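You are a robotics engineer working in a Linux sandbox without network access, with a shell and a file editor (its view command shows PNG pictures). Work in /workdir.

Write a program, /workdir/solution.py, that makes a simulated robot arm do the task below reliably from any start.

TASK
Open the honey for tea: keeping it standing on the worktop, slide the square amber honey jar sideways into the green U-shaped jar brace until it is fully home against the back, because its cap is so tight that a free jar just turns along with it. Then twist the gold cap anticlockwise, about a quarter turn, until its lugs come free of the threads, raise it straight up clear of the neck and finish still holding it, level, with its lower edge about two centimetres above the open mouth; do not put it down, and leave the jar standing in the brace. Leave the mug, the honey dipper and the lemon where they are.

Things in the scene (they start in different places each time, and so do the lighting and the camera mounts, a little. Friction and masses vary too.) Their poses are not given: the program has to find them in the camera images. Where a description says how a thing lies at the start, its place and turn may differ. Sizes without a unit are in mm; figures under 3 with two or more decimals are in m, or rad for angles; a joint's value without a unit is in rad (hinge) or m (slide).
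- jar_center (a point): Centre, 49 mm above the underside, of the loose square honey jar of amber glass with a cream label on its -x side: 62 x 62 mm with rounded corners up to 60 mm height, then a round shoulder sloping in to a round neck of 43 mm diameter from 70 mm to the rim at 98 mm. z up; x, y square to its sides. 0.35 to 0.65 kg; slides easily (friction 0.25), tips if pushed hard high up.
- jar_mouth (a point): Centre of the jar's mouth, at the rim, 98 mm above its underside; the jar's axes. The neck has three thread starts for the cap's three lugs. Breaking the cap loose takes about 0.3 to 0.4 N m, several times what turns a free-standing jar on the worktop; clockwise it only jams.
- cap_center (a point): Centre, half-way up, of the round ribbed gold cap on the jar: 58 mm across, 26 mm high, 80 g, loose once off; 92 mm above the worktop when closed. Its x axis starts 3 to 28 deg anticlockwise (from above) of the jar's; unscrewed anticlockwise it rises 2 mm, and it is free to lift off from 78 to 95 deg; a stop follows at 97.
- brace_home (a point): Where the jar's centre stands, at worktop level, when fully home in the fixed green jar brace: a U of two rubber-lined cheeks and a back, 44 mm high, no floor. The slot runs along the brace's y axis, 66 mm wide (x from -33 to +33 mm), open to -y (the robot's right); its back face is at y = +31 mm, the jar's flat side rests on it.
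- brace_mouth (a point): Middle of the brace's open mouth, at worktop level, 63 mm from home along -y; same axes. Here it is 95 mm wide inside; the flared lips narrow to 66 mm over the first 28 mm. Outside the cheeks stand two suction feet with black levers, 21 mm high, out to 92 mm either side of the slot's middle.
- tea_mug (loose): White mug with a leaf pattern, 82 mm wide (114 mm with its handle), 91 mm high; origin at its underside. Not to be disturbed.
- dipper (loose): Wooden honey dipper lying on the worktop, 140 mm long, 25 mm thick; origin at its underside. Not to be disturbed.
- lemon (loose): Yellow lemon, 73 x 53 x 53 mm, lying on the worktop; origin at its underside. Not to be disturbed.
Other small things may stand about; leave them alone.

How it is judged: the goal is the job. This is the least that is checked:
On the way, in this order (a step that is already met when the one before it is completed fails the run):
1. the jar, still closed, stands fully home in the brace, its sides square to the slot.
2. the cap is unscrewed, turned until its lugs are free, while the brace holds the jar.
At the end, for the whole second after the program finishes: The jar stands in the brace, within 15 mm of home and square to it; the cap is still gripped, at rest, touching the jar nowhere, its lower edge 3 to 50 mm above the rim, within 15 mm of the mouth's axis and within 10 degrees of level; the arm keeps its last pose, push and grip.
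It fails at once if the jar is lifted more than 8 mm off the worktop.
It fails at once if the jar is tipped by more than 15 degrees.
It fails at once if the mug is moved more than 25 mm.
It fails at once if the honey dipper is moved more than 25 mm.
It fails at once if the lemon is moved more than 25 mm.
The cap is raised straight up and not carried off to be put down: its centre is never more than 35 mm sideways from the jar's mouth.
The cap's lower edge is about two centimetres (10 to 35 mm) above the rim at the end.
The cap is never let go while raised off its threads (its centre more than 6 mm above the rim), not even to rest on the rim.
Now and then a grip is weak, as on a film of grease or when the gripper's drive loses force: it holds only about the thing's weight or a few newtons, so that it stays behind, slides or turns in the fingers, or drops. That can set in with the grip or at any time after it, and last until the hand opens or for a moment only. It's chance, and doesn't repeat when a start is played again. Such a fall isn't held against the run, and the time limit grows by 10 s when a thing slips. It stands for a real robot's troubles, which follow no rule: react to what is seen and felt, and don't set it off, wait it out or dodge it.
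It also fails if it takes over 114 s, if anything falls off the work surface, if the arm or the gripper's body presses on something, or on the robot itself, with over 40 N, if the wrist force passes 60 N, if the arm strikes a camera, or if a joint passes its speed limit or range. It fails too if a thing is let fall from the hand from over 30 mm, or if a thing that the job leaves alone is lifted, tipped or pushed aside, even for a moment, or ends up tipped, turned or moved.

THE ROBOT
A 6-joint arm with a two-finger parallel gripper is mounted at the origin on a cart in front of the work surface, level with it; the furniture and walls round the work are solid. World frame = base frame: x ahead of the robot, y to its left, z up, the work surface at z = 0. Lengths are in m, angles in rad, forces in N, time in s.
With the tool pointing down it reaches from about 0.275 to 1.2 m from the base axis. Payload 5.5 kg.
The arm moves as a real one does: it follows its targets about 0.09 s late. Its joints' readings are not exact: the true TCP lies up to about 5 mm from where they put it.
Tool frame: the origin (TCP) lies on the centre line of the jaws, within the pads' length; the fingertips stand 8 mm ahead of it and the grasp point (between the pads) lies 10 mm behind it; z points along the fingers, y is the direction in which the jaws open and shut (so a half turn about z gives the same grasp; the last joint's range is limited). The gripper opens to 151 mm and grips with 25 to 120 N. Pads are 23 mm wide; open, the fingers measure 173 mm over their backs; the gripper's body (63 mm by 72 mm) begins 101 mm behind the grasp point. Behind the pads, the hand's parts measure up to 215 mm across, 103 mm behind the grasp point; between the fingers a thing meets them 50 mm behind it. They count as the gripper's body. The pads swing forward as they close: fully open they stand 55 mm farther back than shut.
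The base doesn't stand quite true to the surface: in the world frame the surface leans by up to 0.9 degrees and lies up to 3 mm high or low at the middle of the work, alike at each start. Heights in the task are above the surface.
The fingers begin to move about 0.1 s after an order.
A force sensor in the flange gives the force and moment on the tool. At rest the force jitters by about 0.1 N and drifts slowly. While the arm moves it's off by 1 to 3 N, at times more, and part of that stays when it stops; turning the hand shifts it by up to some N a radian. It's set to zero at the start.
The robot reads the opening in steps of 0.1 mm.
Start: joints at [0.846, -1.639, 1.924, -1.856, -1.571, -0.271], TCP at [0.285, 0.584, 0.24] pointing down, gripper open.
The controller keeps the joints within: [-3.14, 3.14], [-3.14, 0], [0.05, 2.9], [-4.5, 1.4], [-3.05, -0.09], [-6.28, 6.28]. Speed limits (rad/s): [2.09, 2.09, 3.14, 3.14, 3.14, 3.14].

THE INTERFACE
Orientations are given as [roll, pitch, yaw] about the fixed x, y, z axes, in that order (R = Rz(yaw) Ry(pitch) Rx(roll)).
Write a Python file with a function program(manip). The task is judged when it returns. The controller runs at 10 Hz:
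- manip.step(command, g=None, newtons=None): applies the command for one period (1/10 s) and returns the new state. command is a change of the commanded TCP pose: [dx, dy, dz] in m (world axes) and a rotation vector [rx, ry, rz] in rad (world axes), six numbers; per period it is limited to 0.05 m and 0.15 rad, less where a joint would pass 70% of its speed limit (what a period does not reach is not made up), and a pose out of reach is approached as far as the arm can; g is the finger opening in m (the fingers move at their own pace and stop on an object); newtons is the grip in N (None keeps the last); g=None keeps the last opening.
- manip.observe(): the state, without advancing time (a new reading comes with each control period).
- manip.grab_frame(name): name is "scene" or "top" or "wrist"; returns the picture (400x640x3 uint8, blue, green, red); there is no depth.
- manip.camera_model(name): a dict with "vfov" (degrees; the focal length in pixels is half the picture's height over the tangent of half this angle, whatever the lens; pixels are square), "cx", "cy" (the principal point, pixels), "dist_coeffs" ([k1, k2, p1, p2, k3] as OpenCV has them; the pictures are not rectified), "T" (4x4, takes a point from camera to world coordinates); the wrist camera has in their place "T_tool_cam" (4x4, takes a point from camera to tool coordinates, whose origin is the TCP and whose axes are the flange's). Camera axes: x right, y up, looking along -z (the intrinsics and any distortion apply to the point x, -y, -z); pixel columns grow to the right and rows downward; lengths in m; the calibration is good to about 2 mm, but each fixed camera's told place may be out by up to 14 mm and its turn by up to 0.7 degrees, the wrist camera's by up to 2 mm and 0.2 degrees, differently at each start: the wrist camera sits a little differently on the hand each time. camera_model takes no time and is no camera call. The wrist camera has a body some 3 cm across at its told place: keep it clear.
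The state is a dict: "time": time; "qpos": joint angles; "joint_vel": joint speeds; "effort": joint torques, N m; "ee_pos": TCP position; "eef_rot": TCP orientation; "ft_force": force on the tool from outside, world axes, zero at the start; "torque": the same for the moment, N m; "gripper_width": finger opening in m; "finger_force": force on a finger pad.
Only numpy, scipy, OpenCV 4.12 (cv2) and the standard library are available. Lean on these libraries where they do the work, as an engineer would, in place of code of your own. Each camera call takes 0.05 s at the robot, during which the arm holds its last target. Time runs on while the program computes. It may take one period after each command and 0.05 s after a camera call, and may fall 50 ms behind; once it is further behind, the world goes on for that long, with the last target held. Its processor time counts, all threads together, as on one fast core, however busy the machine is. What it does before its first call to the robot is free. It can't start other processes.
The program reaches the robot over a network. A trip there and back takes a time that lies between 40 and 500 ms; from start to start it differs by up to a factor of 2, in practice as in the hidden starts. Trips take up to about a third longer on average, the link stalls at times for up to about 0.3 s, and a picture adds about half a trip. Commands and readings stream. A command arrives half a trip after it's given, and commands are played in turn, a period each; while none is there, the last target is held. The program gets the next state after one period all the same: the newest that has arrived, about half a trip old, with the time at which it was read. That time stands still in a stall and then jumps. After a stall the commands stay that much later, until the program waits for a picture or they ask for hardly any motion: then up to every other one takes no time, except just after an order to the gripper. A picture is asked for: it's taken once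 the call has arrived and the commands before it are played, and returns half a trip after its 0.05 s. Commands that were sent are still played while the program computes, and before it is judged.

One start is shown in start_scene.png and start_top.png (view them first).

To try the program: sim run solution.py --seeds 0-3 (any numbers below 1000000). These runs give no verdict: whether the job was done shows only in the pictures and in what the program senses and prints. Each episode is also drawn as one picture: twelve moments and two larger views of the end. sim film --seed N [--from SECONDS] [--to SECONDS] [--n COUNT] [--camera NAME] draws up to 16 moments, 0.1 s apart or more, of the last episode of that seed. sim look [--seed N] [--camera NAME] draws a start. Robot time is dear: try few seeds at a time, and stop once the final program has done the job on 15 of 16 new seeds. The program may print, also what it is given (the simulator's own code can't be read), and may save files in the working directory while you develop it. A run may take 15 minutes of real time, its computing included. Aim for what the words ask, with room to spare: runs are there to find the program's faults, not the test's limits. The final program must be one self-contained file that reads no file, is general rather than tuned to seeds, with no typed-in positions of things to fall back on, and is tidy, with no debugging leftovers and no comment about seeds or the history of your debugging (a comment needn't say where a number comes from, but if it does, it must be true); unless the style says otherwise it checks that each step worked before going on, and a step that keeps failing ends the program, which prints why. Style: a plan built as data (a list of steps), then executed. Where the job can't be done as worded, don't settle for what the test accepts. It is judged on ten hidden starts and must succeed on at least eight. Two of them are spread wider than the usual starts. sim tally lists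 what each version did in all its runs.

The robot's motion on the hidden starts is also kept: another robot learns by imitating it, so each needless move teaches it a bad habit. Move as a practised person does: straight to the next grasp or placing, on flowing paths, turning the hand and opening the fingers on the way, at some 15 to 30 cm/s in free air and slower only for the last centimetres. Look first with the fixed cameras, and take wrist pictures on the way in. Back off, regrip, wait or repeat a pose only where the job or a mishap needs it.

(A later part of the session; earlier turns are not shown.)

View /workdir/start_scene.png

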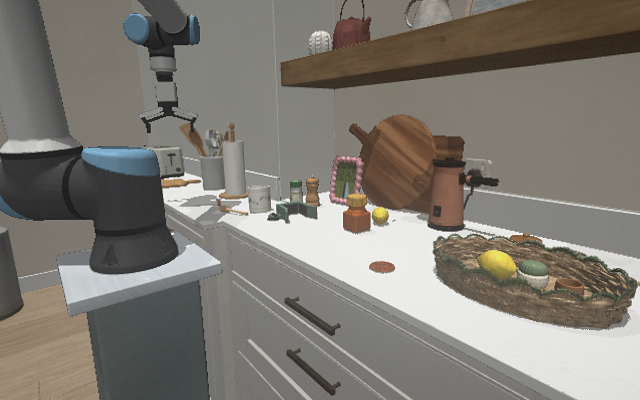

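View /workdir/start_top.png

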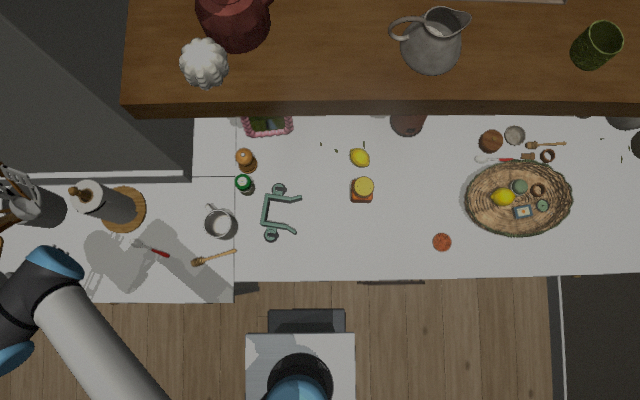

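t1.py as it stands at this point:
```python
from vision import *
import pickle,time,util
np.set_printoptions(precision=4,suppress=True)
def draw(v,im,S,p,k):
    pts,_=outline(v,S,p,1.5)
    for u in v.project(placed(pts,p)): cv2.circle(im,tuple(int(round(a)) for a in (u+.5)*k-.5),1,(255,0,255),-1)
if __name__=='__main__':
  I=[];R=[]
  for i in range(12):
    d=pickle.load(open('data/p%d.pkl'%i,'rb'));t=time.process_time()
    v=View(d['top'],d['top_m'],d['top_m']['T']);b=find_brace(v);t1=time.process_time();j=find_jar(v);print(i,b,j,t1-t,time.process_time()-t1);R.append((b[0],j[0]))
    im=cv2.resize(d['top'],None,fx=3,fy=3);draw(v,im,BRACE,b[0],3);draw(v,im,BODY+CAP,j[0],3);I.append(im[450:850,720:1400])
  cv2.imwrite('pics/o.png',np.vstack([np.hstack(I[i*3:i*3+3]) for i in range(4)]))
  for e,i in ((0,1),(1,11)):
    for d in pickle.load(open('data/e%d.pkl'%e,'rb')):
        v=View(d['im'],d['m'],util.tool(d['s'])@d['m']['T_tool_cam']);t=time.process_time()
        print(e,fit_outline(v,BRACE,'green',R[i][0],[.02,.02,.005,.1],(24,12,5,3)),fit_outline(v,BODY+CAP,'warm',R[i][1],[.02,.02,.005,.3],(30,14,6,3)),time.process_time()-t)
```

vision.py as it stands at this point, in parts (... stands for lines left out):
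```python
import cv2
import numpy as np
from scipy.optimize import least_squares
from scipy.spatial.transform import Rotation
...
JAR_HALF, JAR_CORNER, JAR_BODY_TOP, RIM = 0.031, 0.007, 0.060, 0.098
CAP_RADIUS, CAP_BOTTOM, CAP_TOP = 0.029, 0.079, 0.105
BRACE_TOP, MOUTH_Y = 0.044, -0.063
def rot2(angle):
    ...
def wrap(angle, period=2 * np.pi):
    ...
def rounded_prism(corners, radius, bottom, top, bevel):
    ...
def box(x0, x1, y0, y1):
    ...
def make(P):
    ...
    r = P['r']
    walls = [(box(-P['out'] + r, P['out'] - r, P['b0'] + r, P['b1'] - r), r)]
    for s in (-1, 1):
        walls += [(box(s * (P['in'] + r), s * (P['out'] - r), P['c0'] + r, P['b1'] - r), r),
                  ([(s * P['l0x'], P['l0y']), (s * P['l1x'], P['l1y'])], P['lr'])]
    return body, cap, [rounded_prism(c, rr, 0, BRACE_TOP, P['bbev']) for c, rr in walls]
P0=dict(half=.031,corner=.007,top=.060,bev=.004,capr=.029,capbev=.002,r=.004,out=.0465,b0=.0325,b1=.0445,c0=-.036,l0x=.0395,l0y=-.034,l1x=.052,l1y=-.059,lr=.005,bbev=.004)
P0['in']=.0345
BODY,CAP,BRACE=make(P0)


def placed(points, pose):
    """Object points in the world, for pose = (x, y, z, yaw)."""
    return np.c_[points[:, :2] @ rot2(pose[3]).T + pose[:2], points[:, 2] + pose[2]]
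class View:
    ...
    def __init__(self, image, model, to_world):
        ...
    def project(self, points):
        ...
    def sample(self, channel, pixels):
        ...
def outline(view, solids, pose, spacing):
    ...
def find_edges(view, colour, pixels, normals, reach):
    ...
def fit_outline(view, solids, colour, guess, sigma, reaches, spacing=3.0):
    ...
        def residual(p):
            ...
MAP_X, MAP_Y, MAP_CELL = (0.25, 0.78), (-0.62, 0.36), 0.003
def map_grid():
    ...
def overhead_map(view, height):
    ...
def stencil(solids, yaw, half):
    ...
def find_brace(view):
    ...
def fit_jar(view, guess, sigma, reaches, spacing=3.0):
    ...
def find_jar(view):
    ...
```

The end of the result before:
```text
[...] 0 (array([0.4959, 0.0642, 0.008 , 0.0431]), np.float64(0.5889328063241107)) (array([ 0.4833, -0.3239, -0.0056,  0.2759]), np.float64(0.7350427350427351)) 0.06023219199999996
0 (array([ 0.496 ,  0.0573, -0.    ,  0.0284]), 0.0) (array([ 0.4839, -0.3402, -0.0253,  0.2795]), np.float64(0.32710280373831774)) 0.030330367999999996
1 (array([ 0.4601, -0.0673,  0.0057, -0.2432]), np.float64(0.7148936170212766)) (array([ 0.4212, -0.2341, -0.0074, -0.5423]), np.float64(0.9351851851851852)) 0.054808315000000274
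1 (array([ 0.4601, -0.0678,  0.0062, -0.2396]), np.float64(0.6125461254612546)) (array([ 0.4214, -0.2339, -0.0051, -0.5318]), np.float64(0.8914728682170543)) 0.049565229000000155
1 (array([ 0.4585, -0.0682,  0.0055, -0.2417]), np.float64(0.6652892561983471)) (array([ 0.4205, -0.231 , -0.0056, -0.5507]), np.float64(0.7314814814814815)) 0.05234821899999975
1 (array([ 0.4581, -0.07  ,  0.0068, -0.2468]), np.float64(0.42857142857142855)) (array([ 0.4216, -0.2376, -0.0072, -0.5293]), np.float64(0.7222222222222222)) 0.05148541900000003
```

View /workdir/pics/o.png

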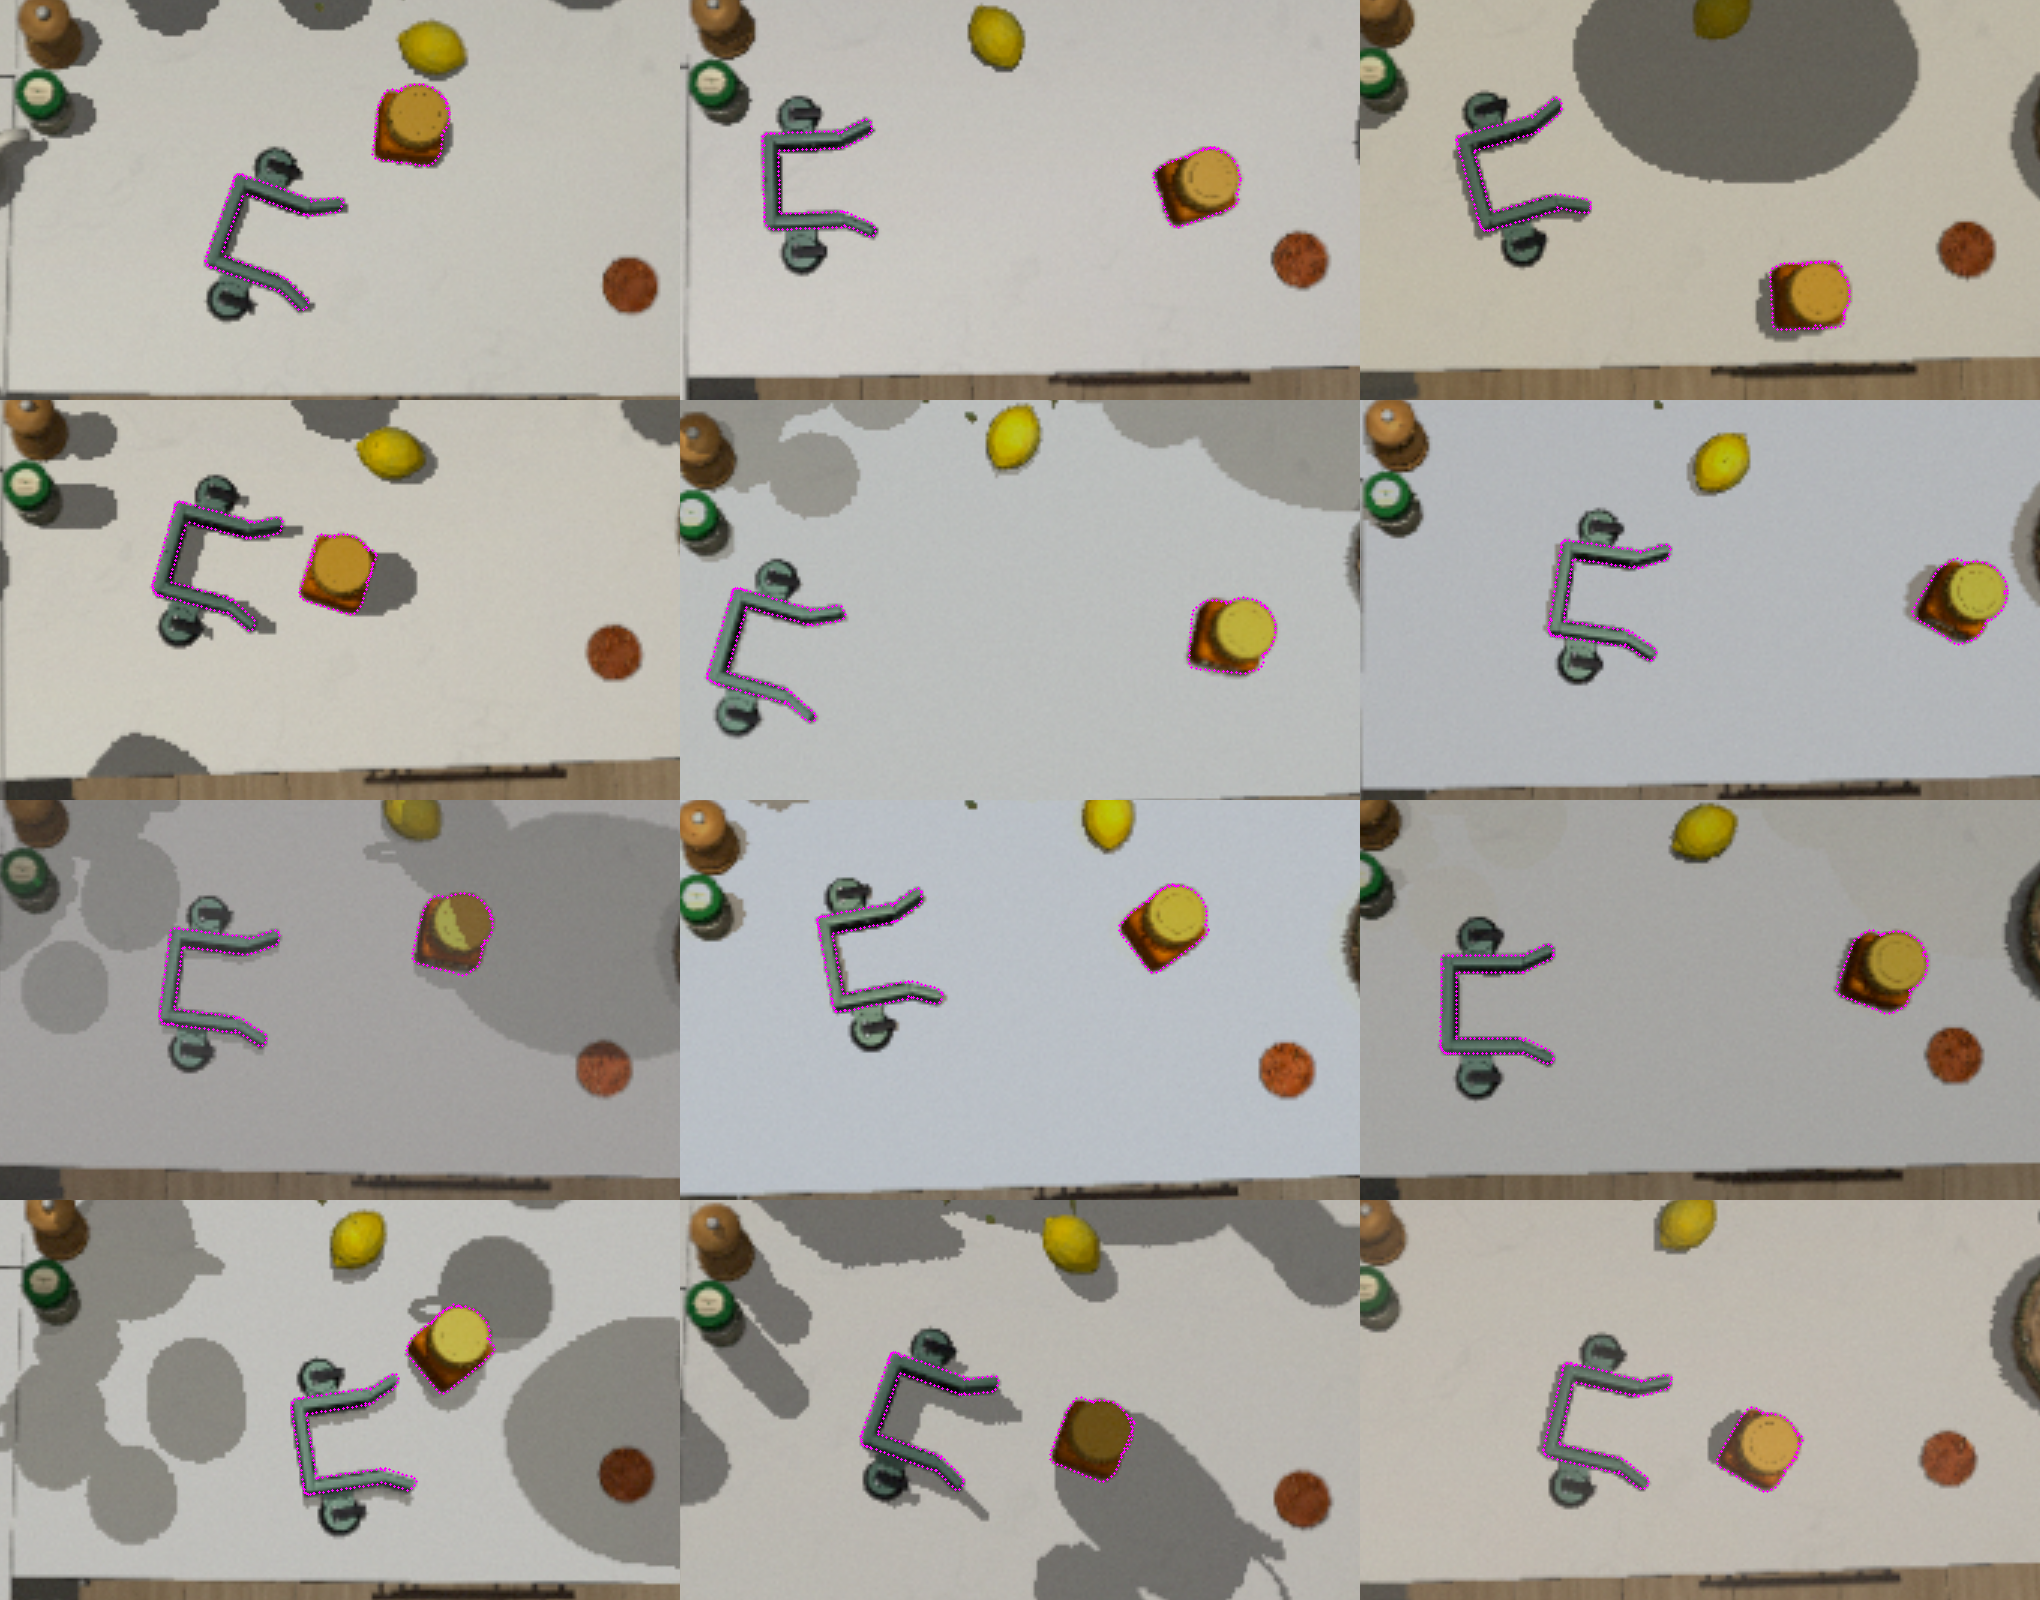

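```bash
cd /workdir; cat > t2.py <<'E'
from t1 import *
import vision
from scipy.optimize import minimize
sets=[]
for e,b,j in ((0,[.496,.064,0,.04],[.483,-.322,0,.27]),(1,[.459,-.068,0,-.243],[.421,-.231,0,-.54])):
    sets.append(([View(d['im'],d['m'],util.tool(d['s'])@d['m']['T_tool_cam']) for d in pickle.load(open('data/e%d.pkl'%e,'rb'))],np.array(b),np.array(j)))
def sdist(v,S,pose,T):
    H=[cv2.convexHull(v.project(placed(s,pose)).astype(np.float32)) for s in S]
    return np.array([max(cv2.pointPolygonTest(h,t,True) for h in H) for t in T.tolist()])
P=dict(P0)
for which,keys,col in (('j',['half','corner','bev','capr','capbev','top'],'warm'),('b',['out','in','b0','b1','l0x','l0y','l1x','l1y','lr','bbev'],'green')):
    get=(lambda P:make(P)[0]+make(P)[1]) if which=='j' else (lambda P:make(P)[2])
    poses=[(s[2] if which=='j' else s[1]).copy() for s in sets]
    for it in range(3):
        S=get(P);obs=[]
        for k,s in enumerate(sets):
            for v in s[0]:
                p,sh=fit_outline(v,S,col,poses[k],[.02,.02,.003,.1],(12,5,3))
                if it==2: print(k,p,sh)
                if sh>.3: obs.append((k,v,fit_outline.dbg[2]))
        def res(x):
            Q=dict(P);Q.update(zip(keys,x[8:]));S=get(Q)
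            return np.concatenate([sdist(v,S,x[4*k:4*k+4],T) for k,v,T in obs]+[(x[8:]-[P0[k] for k in keys])/.002])
        def jac(x):
            r=res(x);return np.array([(res(x+1e-4*e)-r)/1e-4 for e in np.eye(len(x))]).T
        r=least_squares(res,np.r_[poses[0],poses[1],[P[k] for k in keys]],jac,loss='cauchy',f_scale=.7,x_scale=1e-3,max_nfev=15)
        poses=[r.x[:4],r.x[4:8]];P.update(zip(keys,r.x[8:]))
        print(poses,{k:round(float(P[k])*1000,1) for k in keys},np.median(abs(r.fun)))
    if which=='j': PJ=poses
B,C,BR=make(P);I=[]
for k,i in ((0,2),(1,1)):
    v=sets[k][0][i];im=cv2.resize(v.image[:300],None,fx=3,fy=3);draw(v,im,BR,poses[k],3);draw(v,im,B+C,PJ[k],3);I.append(im)
cv2.imwrite('pics/o.png',np.vstack(I))
E
OMP_NUM_THREADS=1 python3 t2.py
```

View /workdir/pics/o.png

```text
[array([ 0.4863, -0.3188,  0.0062,  0.2766]), array([ 0.4253, -0.2289,  0.0043, -0.5401])] {'half': 30.5, 'corner': 8.3, 'bev': 8.9, 'capr': 29.1, 'capbev': 6.0, 'top': 60.3} 0.36049150445744205
[array([ 0.4864, -0.3187,  0.0062,  0.2749]), array([ 0.4252, -0.2289,  0.0042, -0.5397])] {'half': 30.5, 'corner': 8.2, 'bev': 9.1, 'capr': 29.1, 'capbev': 5.9, 'top': 60.2} 0.3654321548628847
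0 [ 0.487  -0.3189  0.0053  0.2701] 0.5982905982905983
0 [ 0.4848 -0.3228 -0.0004  0.2735] 0.39855072463768115
0 [ 0.4861 -0.3187  0.0061  0.2768] 0.8803418803418803
0 [ 0.4859 -0.3191  0.0064  0.2794] 0.32407407407407407
1 [ 0.4257 -0.2285  0.0046 -0.5462] 0.9906542056074766
1 [ 0.4259 -0.2282  0.0053 -0.5394] 0.9922480620155039
1 [ 0.4248 -0.2289  0.0052 -0.5388] 0.8165137614678899
1 [ 0.4238 -0.2314  0.0045 -0.5437] 0.7407407407407407
[array([ 0.4864, -0.3187,  0.0061,  0.2748]), array([ 0.4252, -0.2289,  0.0042, -0.5394])] {'half': 30.5, 'corner': 8.2, 'bev': 9.1, 'capr': 29.1, 'capbev': 5.9, 'top': 60.3} 0.36390517133066974
[array([0.4964, 0.0664, 0.0029, 0.0386]), array([ 0.4582, -0.0682,  0.001 , -0.2412])] {'out': 47.1, 'in': 35.4, 'b0': 34.3, 'b1': 45.5, 'l0x': 41.6, 'l0y': -33.1, 'l1x': 52.9, 'l1y': -58.8, 'lr': 4.8, 'bbev': 2.9} 0.33591368951954503
[array([0.4963, 0.067 , 0.003 , 0.0386]), array([ 0.4584, -0.0676,  0.0011, -0.2409])] {'out': 47.1, 'in': 35.5, 'b0': 33.7, 'b1': 44.8, 'l0x': 42.5, 'l0y': -36.1, 'l1x': 52.9, 'l1y': -59.4, 'lr': 4.8, 'bbev': 3.0} 0.31782618297320187
0 [0.4963 0.0674 0.0018 0.0398] 0.6974789915966386
0 [0.4964 0.0669 0.003  0.0388] 0.7032967032967034
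0 [0.4949 0.0674 0.0023 0.0397] 0.6296296296296297
0 [0.4963 0.067  0.003  0.0386] 0.0
1 [ 0.4586 -0.0675  0.0007 -0.2412] 0.8017241379310345
1 [ 0.4585 -0.0676  0.0011 -0.241 ] 0.7265917602996255
1 [ 0.4572 -0.0672  0.0008 -0.2427] 0.7219917012448133
1 [ 0.4576 -0.0705  0.0014 -0.2436] 0.4752851711026616
[array([0.4963, 0.0667, 0.0029, 0.0388]), array([ 0.4583, -0.0679,  0.0011, -0.2412])] {'out': 47.1, 'in': 35.5, 'b0': 34.0, 'b1': 45.1, 'l0x': 42.6, 'l0y': -36.0, 'l1x': 52.9, 'l1y': -59.1, 'lr': 4.8, 'bbev': 2.9} 0.315671934103236
```

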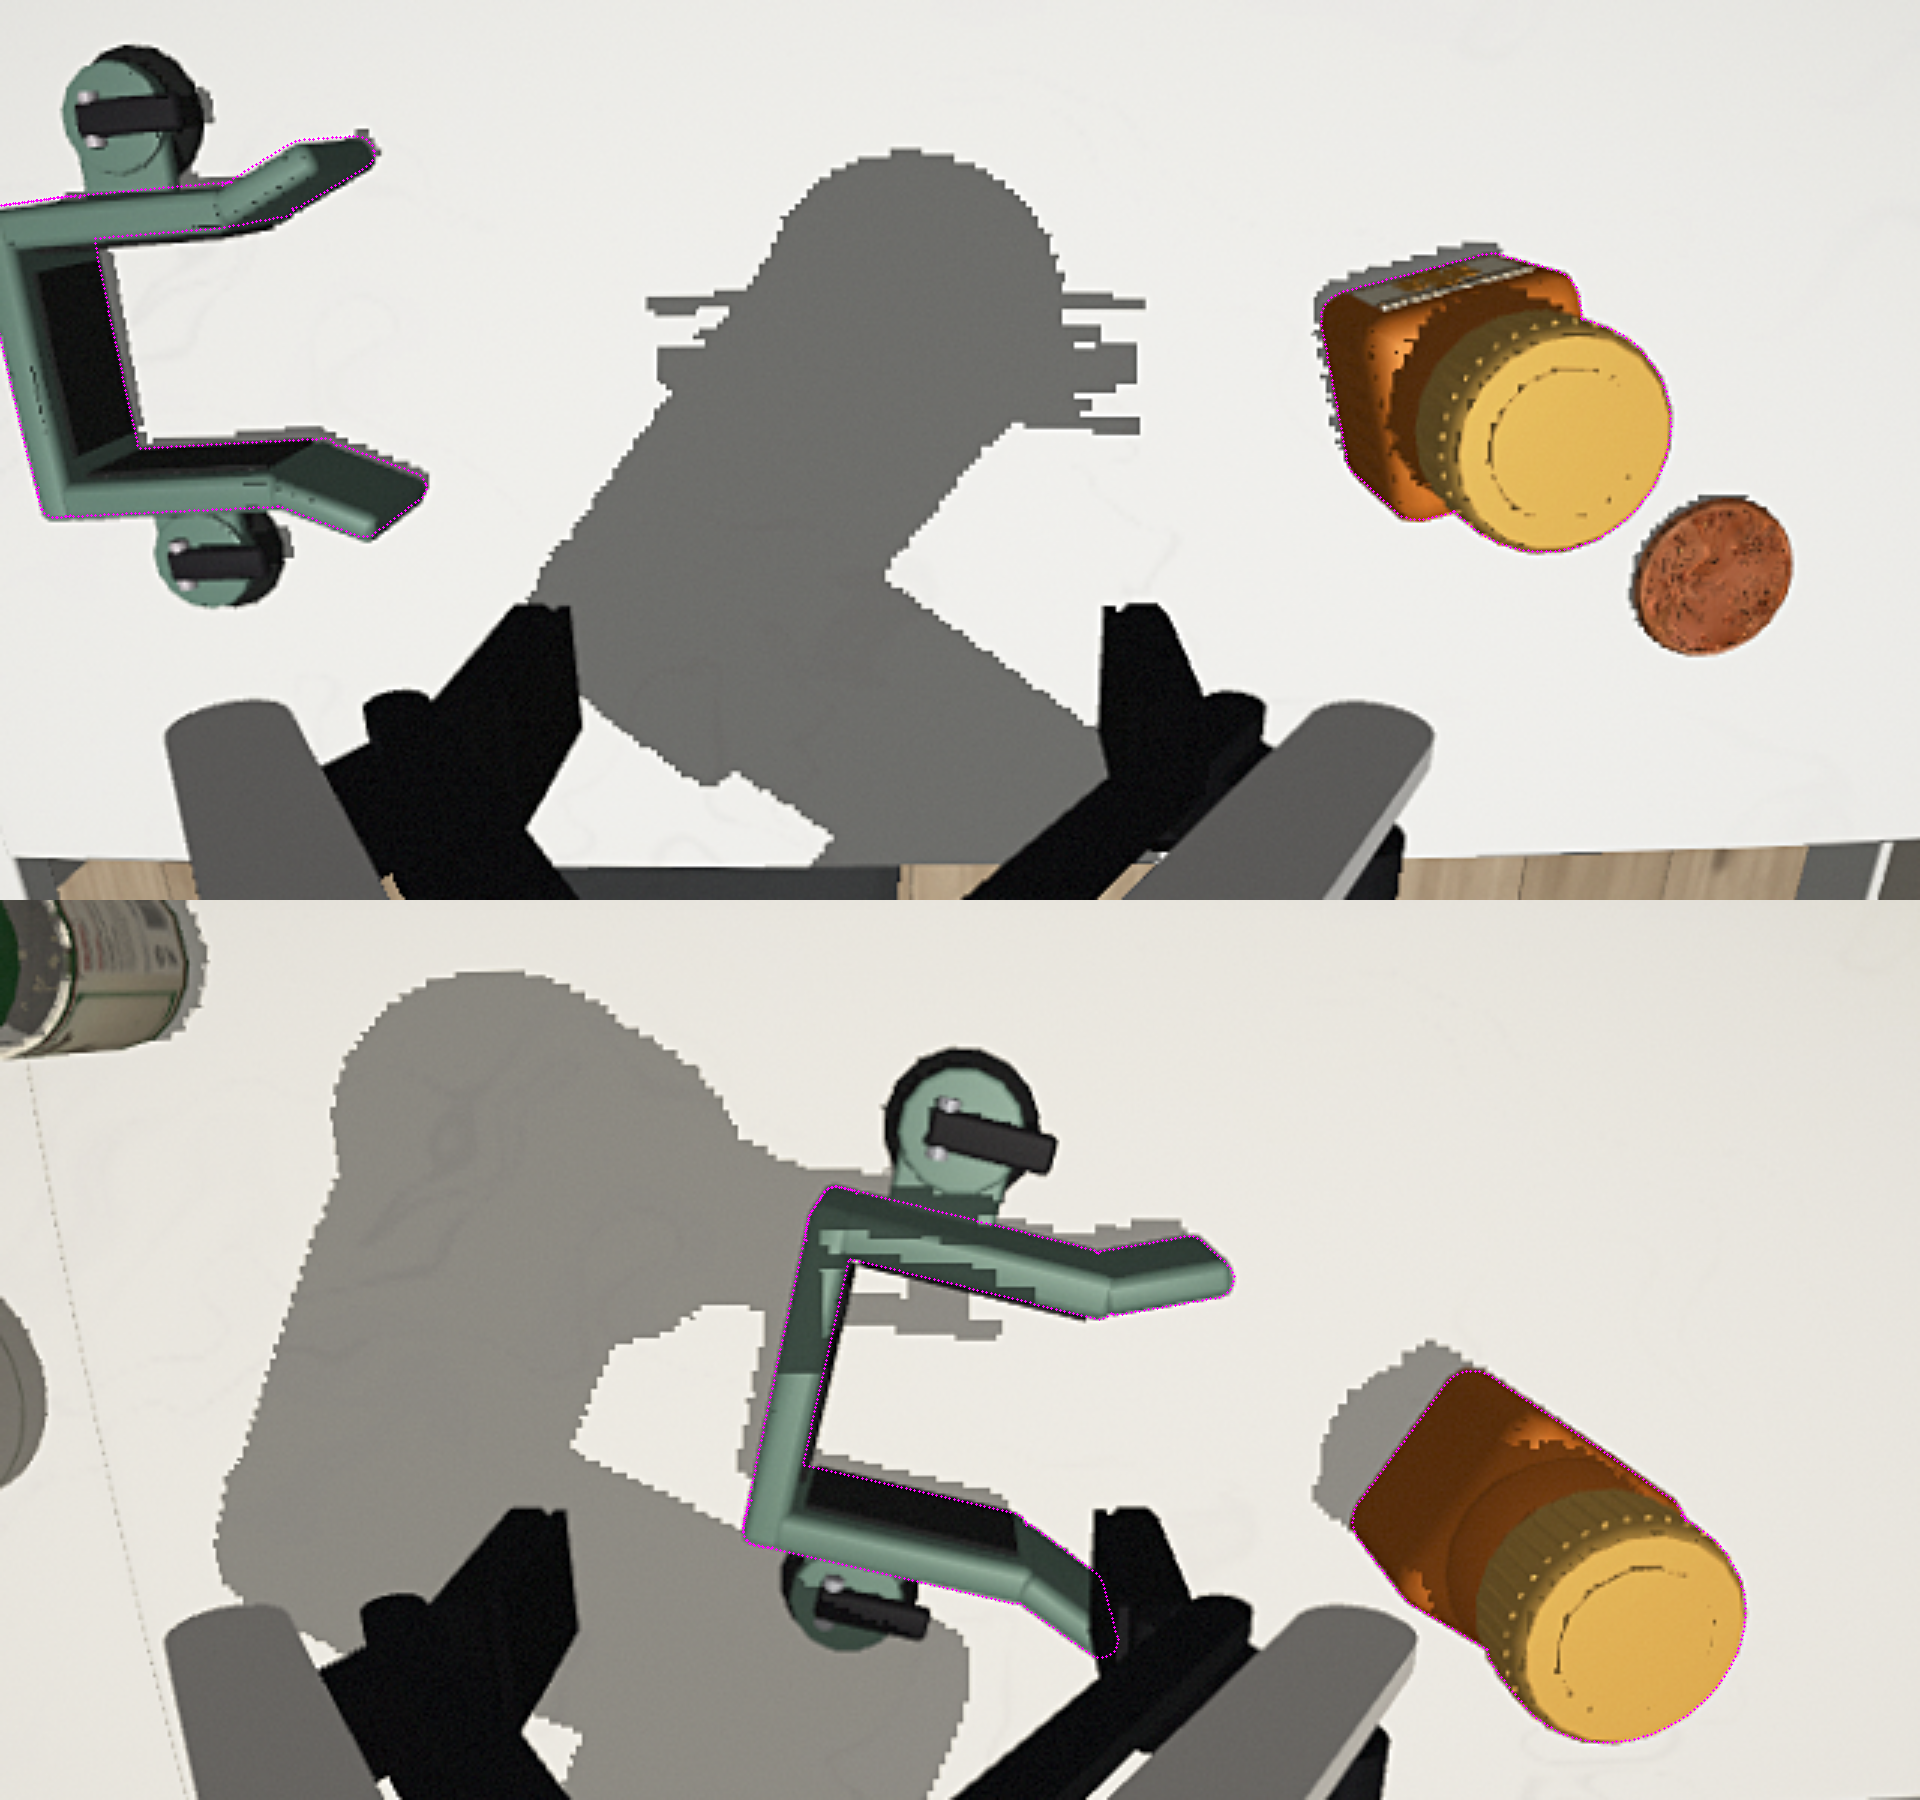

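```bash
cd /workdir; python3 - <<'E'
s=open('vision.py').read()
s=s.replace("P0['in']=.0345","P0.update({'half':.0305,'corner':.0082,'bev':.008,'capr':.0291,'capbev':.0055,'out':.047,'in':.035,'b0':.033,'b1':.045,'l0x':.0425,'l0y':-.036,'l1x':.0529,'l1y':-.0592,'lr':.0048,'bbev':.003})")
open('vision.py','w').write(s)
E
cat > ex2.py <<'E'

import pickle,os
def program(manip):
    np.set_printoptions(precision=4,suppress=True,linewidth=200)
    s=manip.observe(); cur=np.r_[s['ee_pos'],s['eef_rot'][2]]
    out=[];log=[];tag=['']
    def st(d,g=None,n=None):
        nonlocal cur,s
        d=np.array(d,float);cur=cur+d
        s=manip.step([d[0],d[1],d[2],0,0,d[3]],g,n);log.append((tag[0],cur.copy(),s))
    def go(p,g=None,v=.25):
        p=np.array(p,float); n=int(max(np.linalg.norm(p[:3]-cur[:3])/v*15,abs(p[3]-cur[3])*15,4))
        a=cur.copy()
        for i in range(1,n+1):
            t=i/n; st(a+(p-a)*(3*t*t-2*t**3)-cur,g)
    def wait(n):
        for i in range(n): st([0]*4)
    def pic():
        wait(2)
        im=manip.grab_frame('wrist'); s=manip.observe(); m=manip.camera_model('wrist'); out.append(dict(im=im,s=s,m=m))
        T=np.eye(4);T[:3,:3]=Rotation.from_euler('xyz',s['eef_rot']).as_matrix();T[:3,3]=s['ee_pos']
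        return View(im,m,T@m['T_tool_cam'])
    m=manip.camera_model('top');v=View(manip.grab_frame('top'),m,m['T'])
    b=find_brace(v)[0];j=find_jar(v)[0];print(b,j)
    turn=wrap(b[3]-j[3],np.pi/2);yaw=b[3]-turn
    go([j[0]-.03,j[1]+.04,.17,yaw],.085);v=pic()
    j,sh=fit_outline(v,BODY+CAP,'warm',j,[.02,.02,.005,.3],(30,14,6,3));print(j,sh)
    go([j[0],j[1],.13,yaw]);v=pic();print(fit_outline(v,BODY+CAP,'warm',j,[.02,.02,.005,.3],(14,6,3)))
    go([j[0],j[1],j[2]+.08,yaw],v=.1);wait(4)
    tag[0]='close';st([0]*4,.04,40);wait(14);pic()
    tag[0]='z'
    for i in range(8): st([0,0,.0003,0]);wait(1)
    wait(4);f0=s['ft_force'][2]
    for i in range(25):
        st([0,0,-.0002,0]);wait(2)
        if s['ft_force'][2]-f0>12:break
    for i in range(25):
        st([0,0,.0002,0]);wait(2)
        if s['ft_force'][2]-f0<9:break
    tag[0]='slide'
    def slide(p,v):
        a=cur.copy();n=int(max(np.linalg.norm(p[:2]-a[:2])/v*10,10))
        for i in range(n):
            d=(p-a)/n;d[2]=np.clip((s['ft_force'][2]-f0-6)*1.2e-5,-1e-4,2e-4);st(d)
    ax=rot2(b[3])[:,1]
    slide(np.r_[b[:2]-.125*ax,0,b[3]],.03);v=pic()
    b,sh=fit_outline(v,BRACE,'green',b,[.02,.02,.005,.1],(24,12,5,3));print(b,sh)
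    jj,sh=fit_outline(v,BODY+CAP,'warm',np.r_[cur[:2],cur[2]-.08,b[3]],[.02,.02,.003,.3],(14,6,3));print(jj,sh,cur)
    ax=rot2(b[3])[:,1];off=jj[:2]-cur[:2];yw=cur[3]+b[3]-jj[3]
    slide(np.r_[b[:2]-.1*ax-off,0,yw],.03)
    tag[0]='in';slide(np.r_[b[:2]-.004*ax-off,0,yw],.03);wait(4);pic()
    tag[0]='home';f1=s['ft_force']
    for i in range(25):
        st([*(ax*.0004),0,0]);wait(1)
        if (s['ft_force']-f1)[:2]@ax<-10:break
    wait(3);pic()
    for i in range(2): st([*(-ax*.0004),0,0])
    tag[0]='twist';t0=s['torque'][2]
    for i in range(110):
        f=s['ft_force']-f1
        st([*np.clip(f[:2]*1e-5,-2e-4,2e-4),np.clip((s['ft_force'][2]-f0-6)*1.2e-5,-1e-4,2e-4),np.radians(1)])
        if i>45 and s['torque'][2]-t0<-.6:break
    wait(4);pic()
    tag[0]='back'
    for i in range(13): st([0,0,0,-np.radians(1)])
    wait(3);pic();tag[0]='lift'
    for i in range(10): st([0,0,.0005,0])
    go(cur+[0,0,.032,0],v=.05);wait(4);pic()
    pickle.dump((out,log),open('data/x%d.pkl'%len([f for f in os.listdir('data') if f.startswith('x')]),'wb'))
E
cat vision.py ex2.py > run.py; sim run run.py --seeds 3
cat > plot.py <<'E'
import numpy as np,cv2
def plot(log,fn,t0=0):
    L=[l for l in log if l[2]['time']>=t0]
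    t=np.array([l[2]['time'] for l in L]);g=lambda k:np.array([l[2][k] for l in L])
    P=g('ee_pos');F=g('ft_force');M=g('torque');C=np.array([l[1] for l in L])
    rows=[('F xyz',F),('Mxy',M[:,:2]),('Mz',M[:,2:]),('z mm (meas,cmd)',np.clip(np.c_[P[:,2],C[:,2]]*1e3,0,np.median(P[:,2])*1e3+7)),('yaw',np.degrees(g('eef_rot')[:,2:])),('xy',P[:,:2]-P[-1,:2]),('width',np.clip(g('gripper_width')[:,None]*1e3,54,62)),('ff',g('finger_force')[:,None])]
    W,H=1800,190;I=[]
    for n,Y in rows:
        im=np.full((H,W,3),255,np.uint8);lo,hi=Y.min(),Y.max()+1e-6;x=70+(t-t[0])/(t[-1]-t[0])*(W-80)
        for v in np.linspace(lo,hi,5):
            y=int(H-12-(v-lo)/(hi-lo)*(H-24));cv2.line(im,(70,y),(W,y),(220,220,220));cv2.putText(im,'%.2f'%v,(0,y+4),0,.45,(0,0,0))
        for i in range(len(L)):
            if i==0 or L[i][0]!=L[i-1][0]: cv2.line(im,(int(x[i]),0),(int(x[i]),H),(150,150,150));cv2.putText(im,'%s %.1f'%(L[i][0],t[i]),(int(x[i]),H-3),0,.4,(0,0,0))
        for k in range(Y.shape[1]): cv2.polylines(im,[np.c_[x,H-12-(Y[:,k]-lo)/(hi-lo)*(H-24)].astype(np.int32)],False,[(0,0,220),(0,150,0),(220,0,0)][k],1,cv2.LINE_AA)
        cv2.putText(im,n,(80,15),0,.5,(0,0,0));I.append(im)
    cv2.imwrite(fn,np.vstack(I))
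E
python3 -c "
from plot import *;import pickle
o,l=pickle.load(open('data/x0.pkl','rb'));plot(l,'pics/p.png',[a[2]['time'] for a in l if a[0]=='close'][0])
I=[d['im'] for d in o];I+=[I[0]*0]*(9-len(I));cv2.imwrite('pics/o.png',np.vstack([np.hstack(I[i*3:i*3+3]) for i in range(3)]))"
```

View /workdir/pics/p.png

View /workdir/pics/o.png

```text
seed 3: ran (52.78 s, 0.05 s of it while the program computed)
  peaks (forces smoothed over 0.04 s; joint_speed as a share of its limit): {'wrist_N': 19.35, 'joint_speed': 0.32}
  printed:
    [ 0.4958  0.0568 -0.      0.03  ] [ 0.4834 -0.3299 -0.      0.2793]
    [ 0.4842 -0.3194  0.0059  0.2734] 0.9083333333333333
    (array([ 0.4845, -0.3199,  0.0067,  0.2782]), np.float64(0.8776978417266187))
    [0.4963 0.066  0.0041 0.0388] 0.5657492354740061
    [ 0.4994 -0.0685  0.0063  0.0614] 0.5962732919254659 [ 0.4995 -0.0682  0.0865  0.03  ]
seed 3 drawn, picture: /workdir/pics/film_15_3.png
1 run
```

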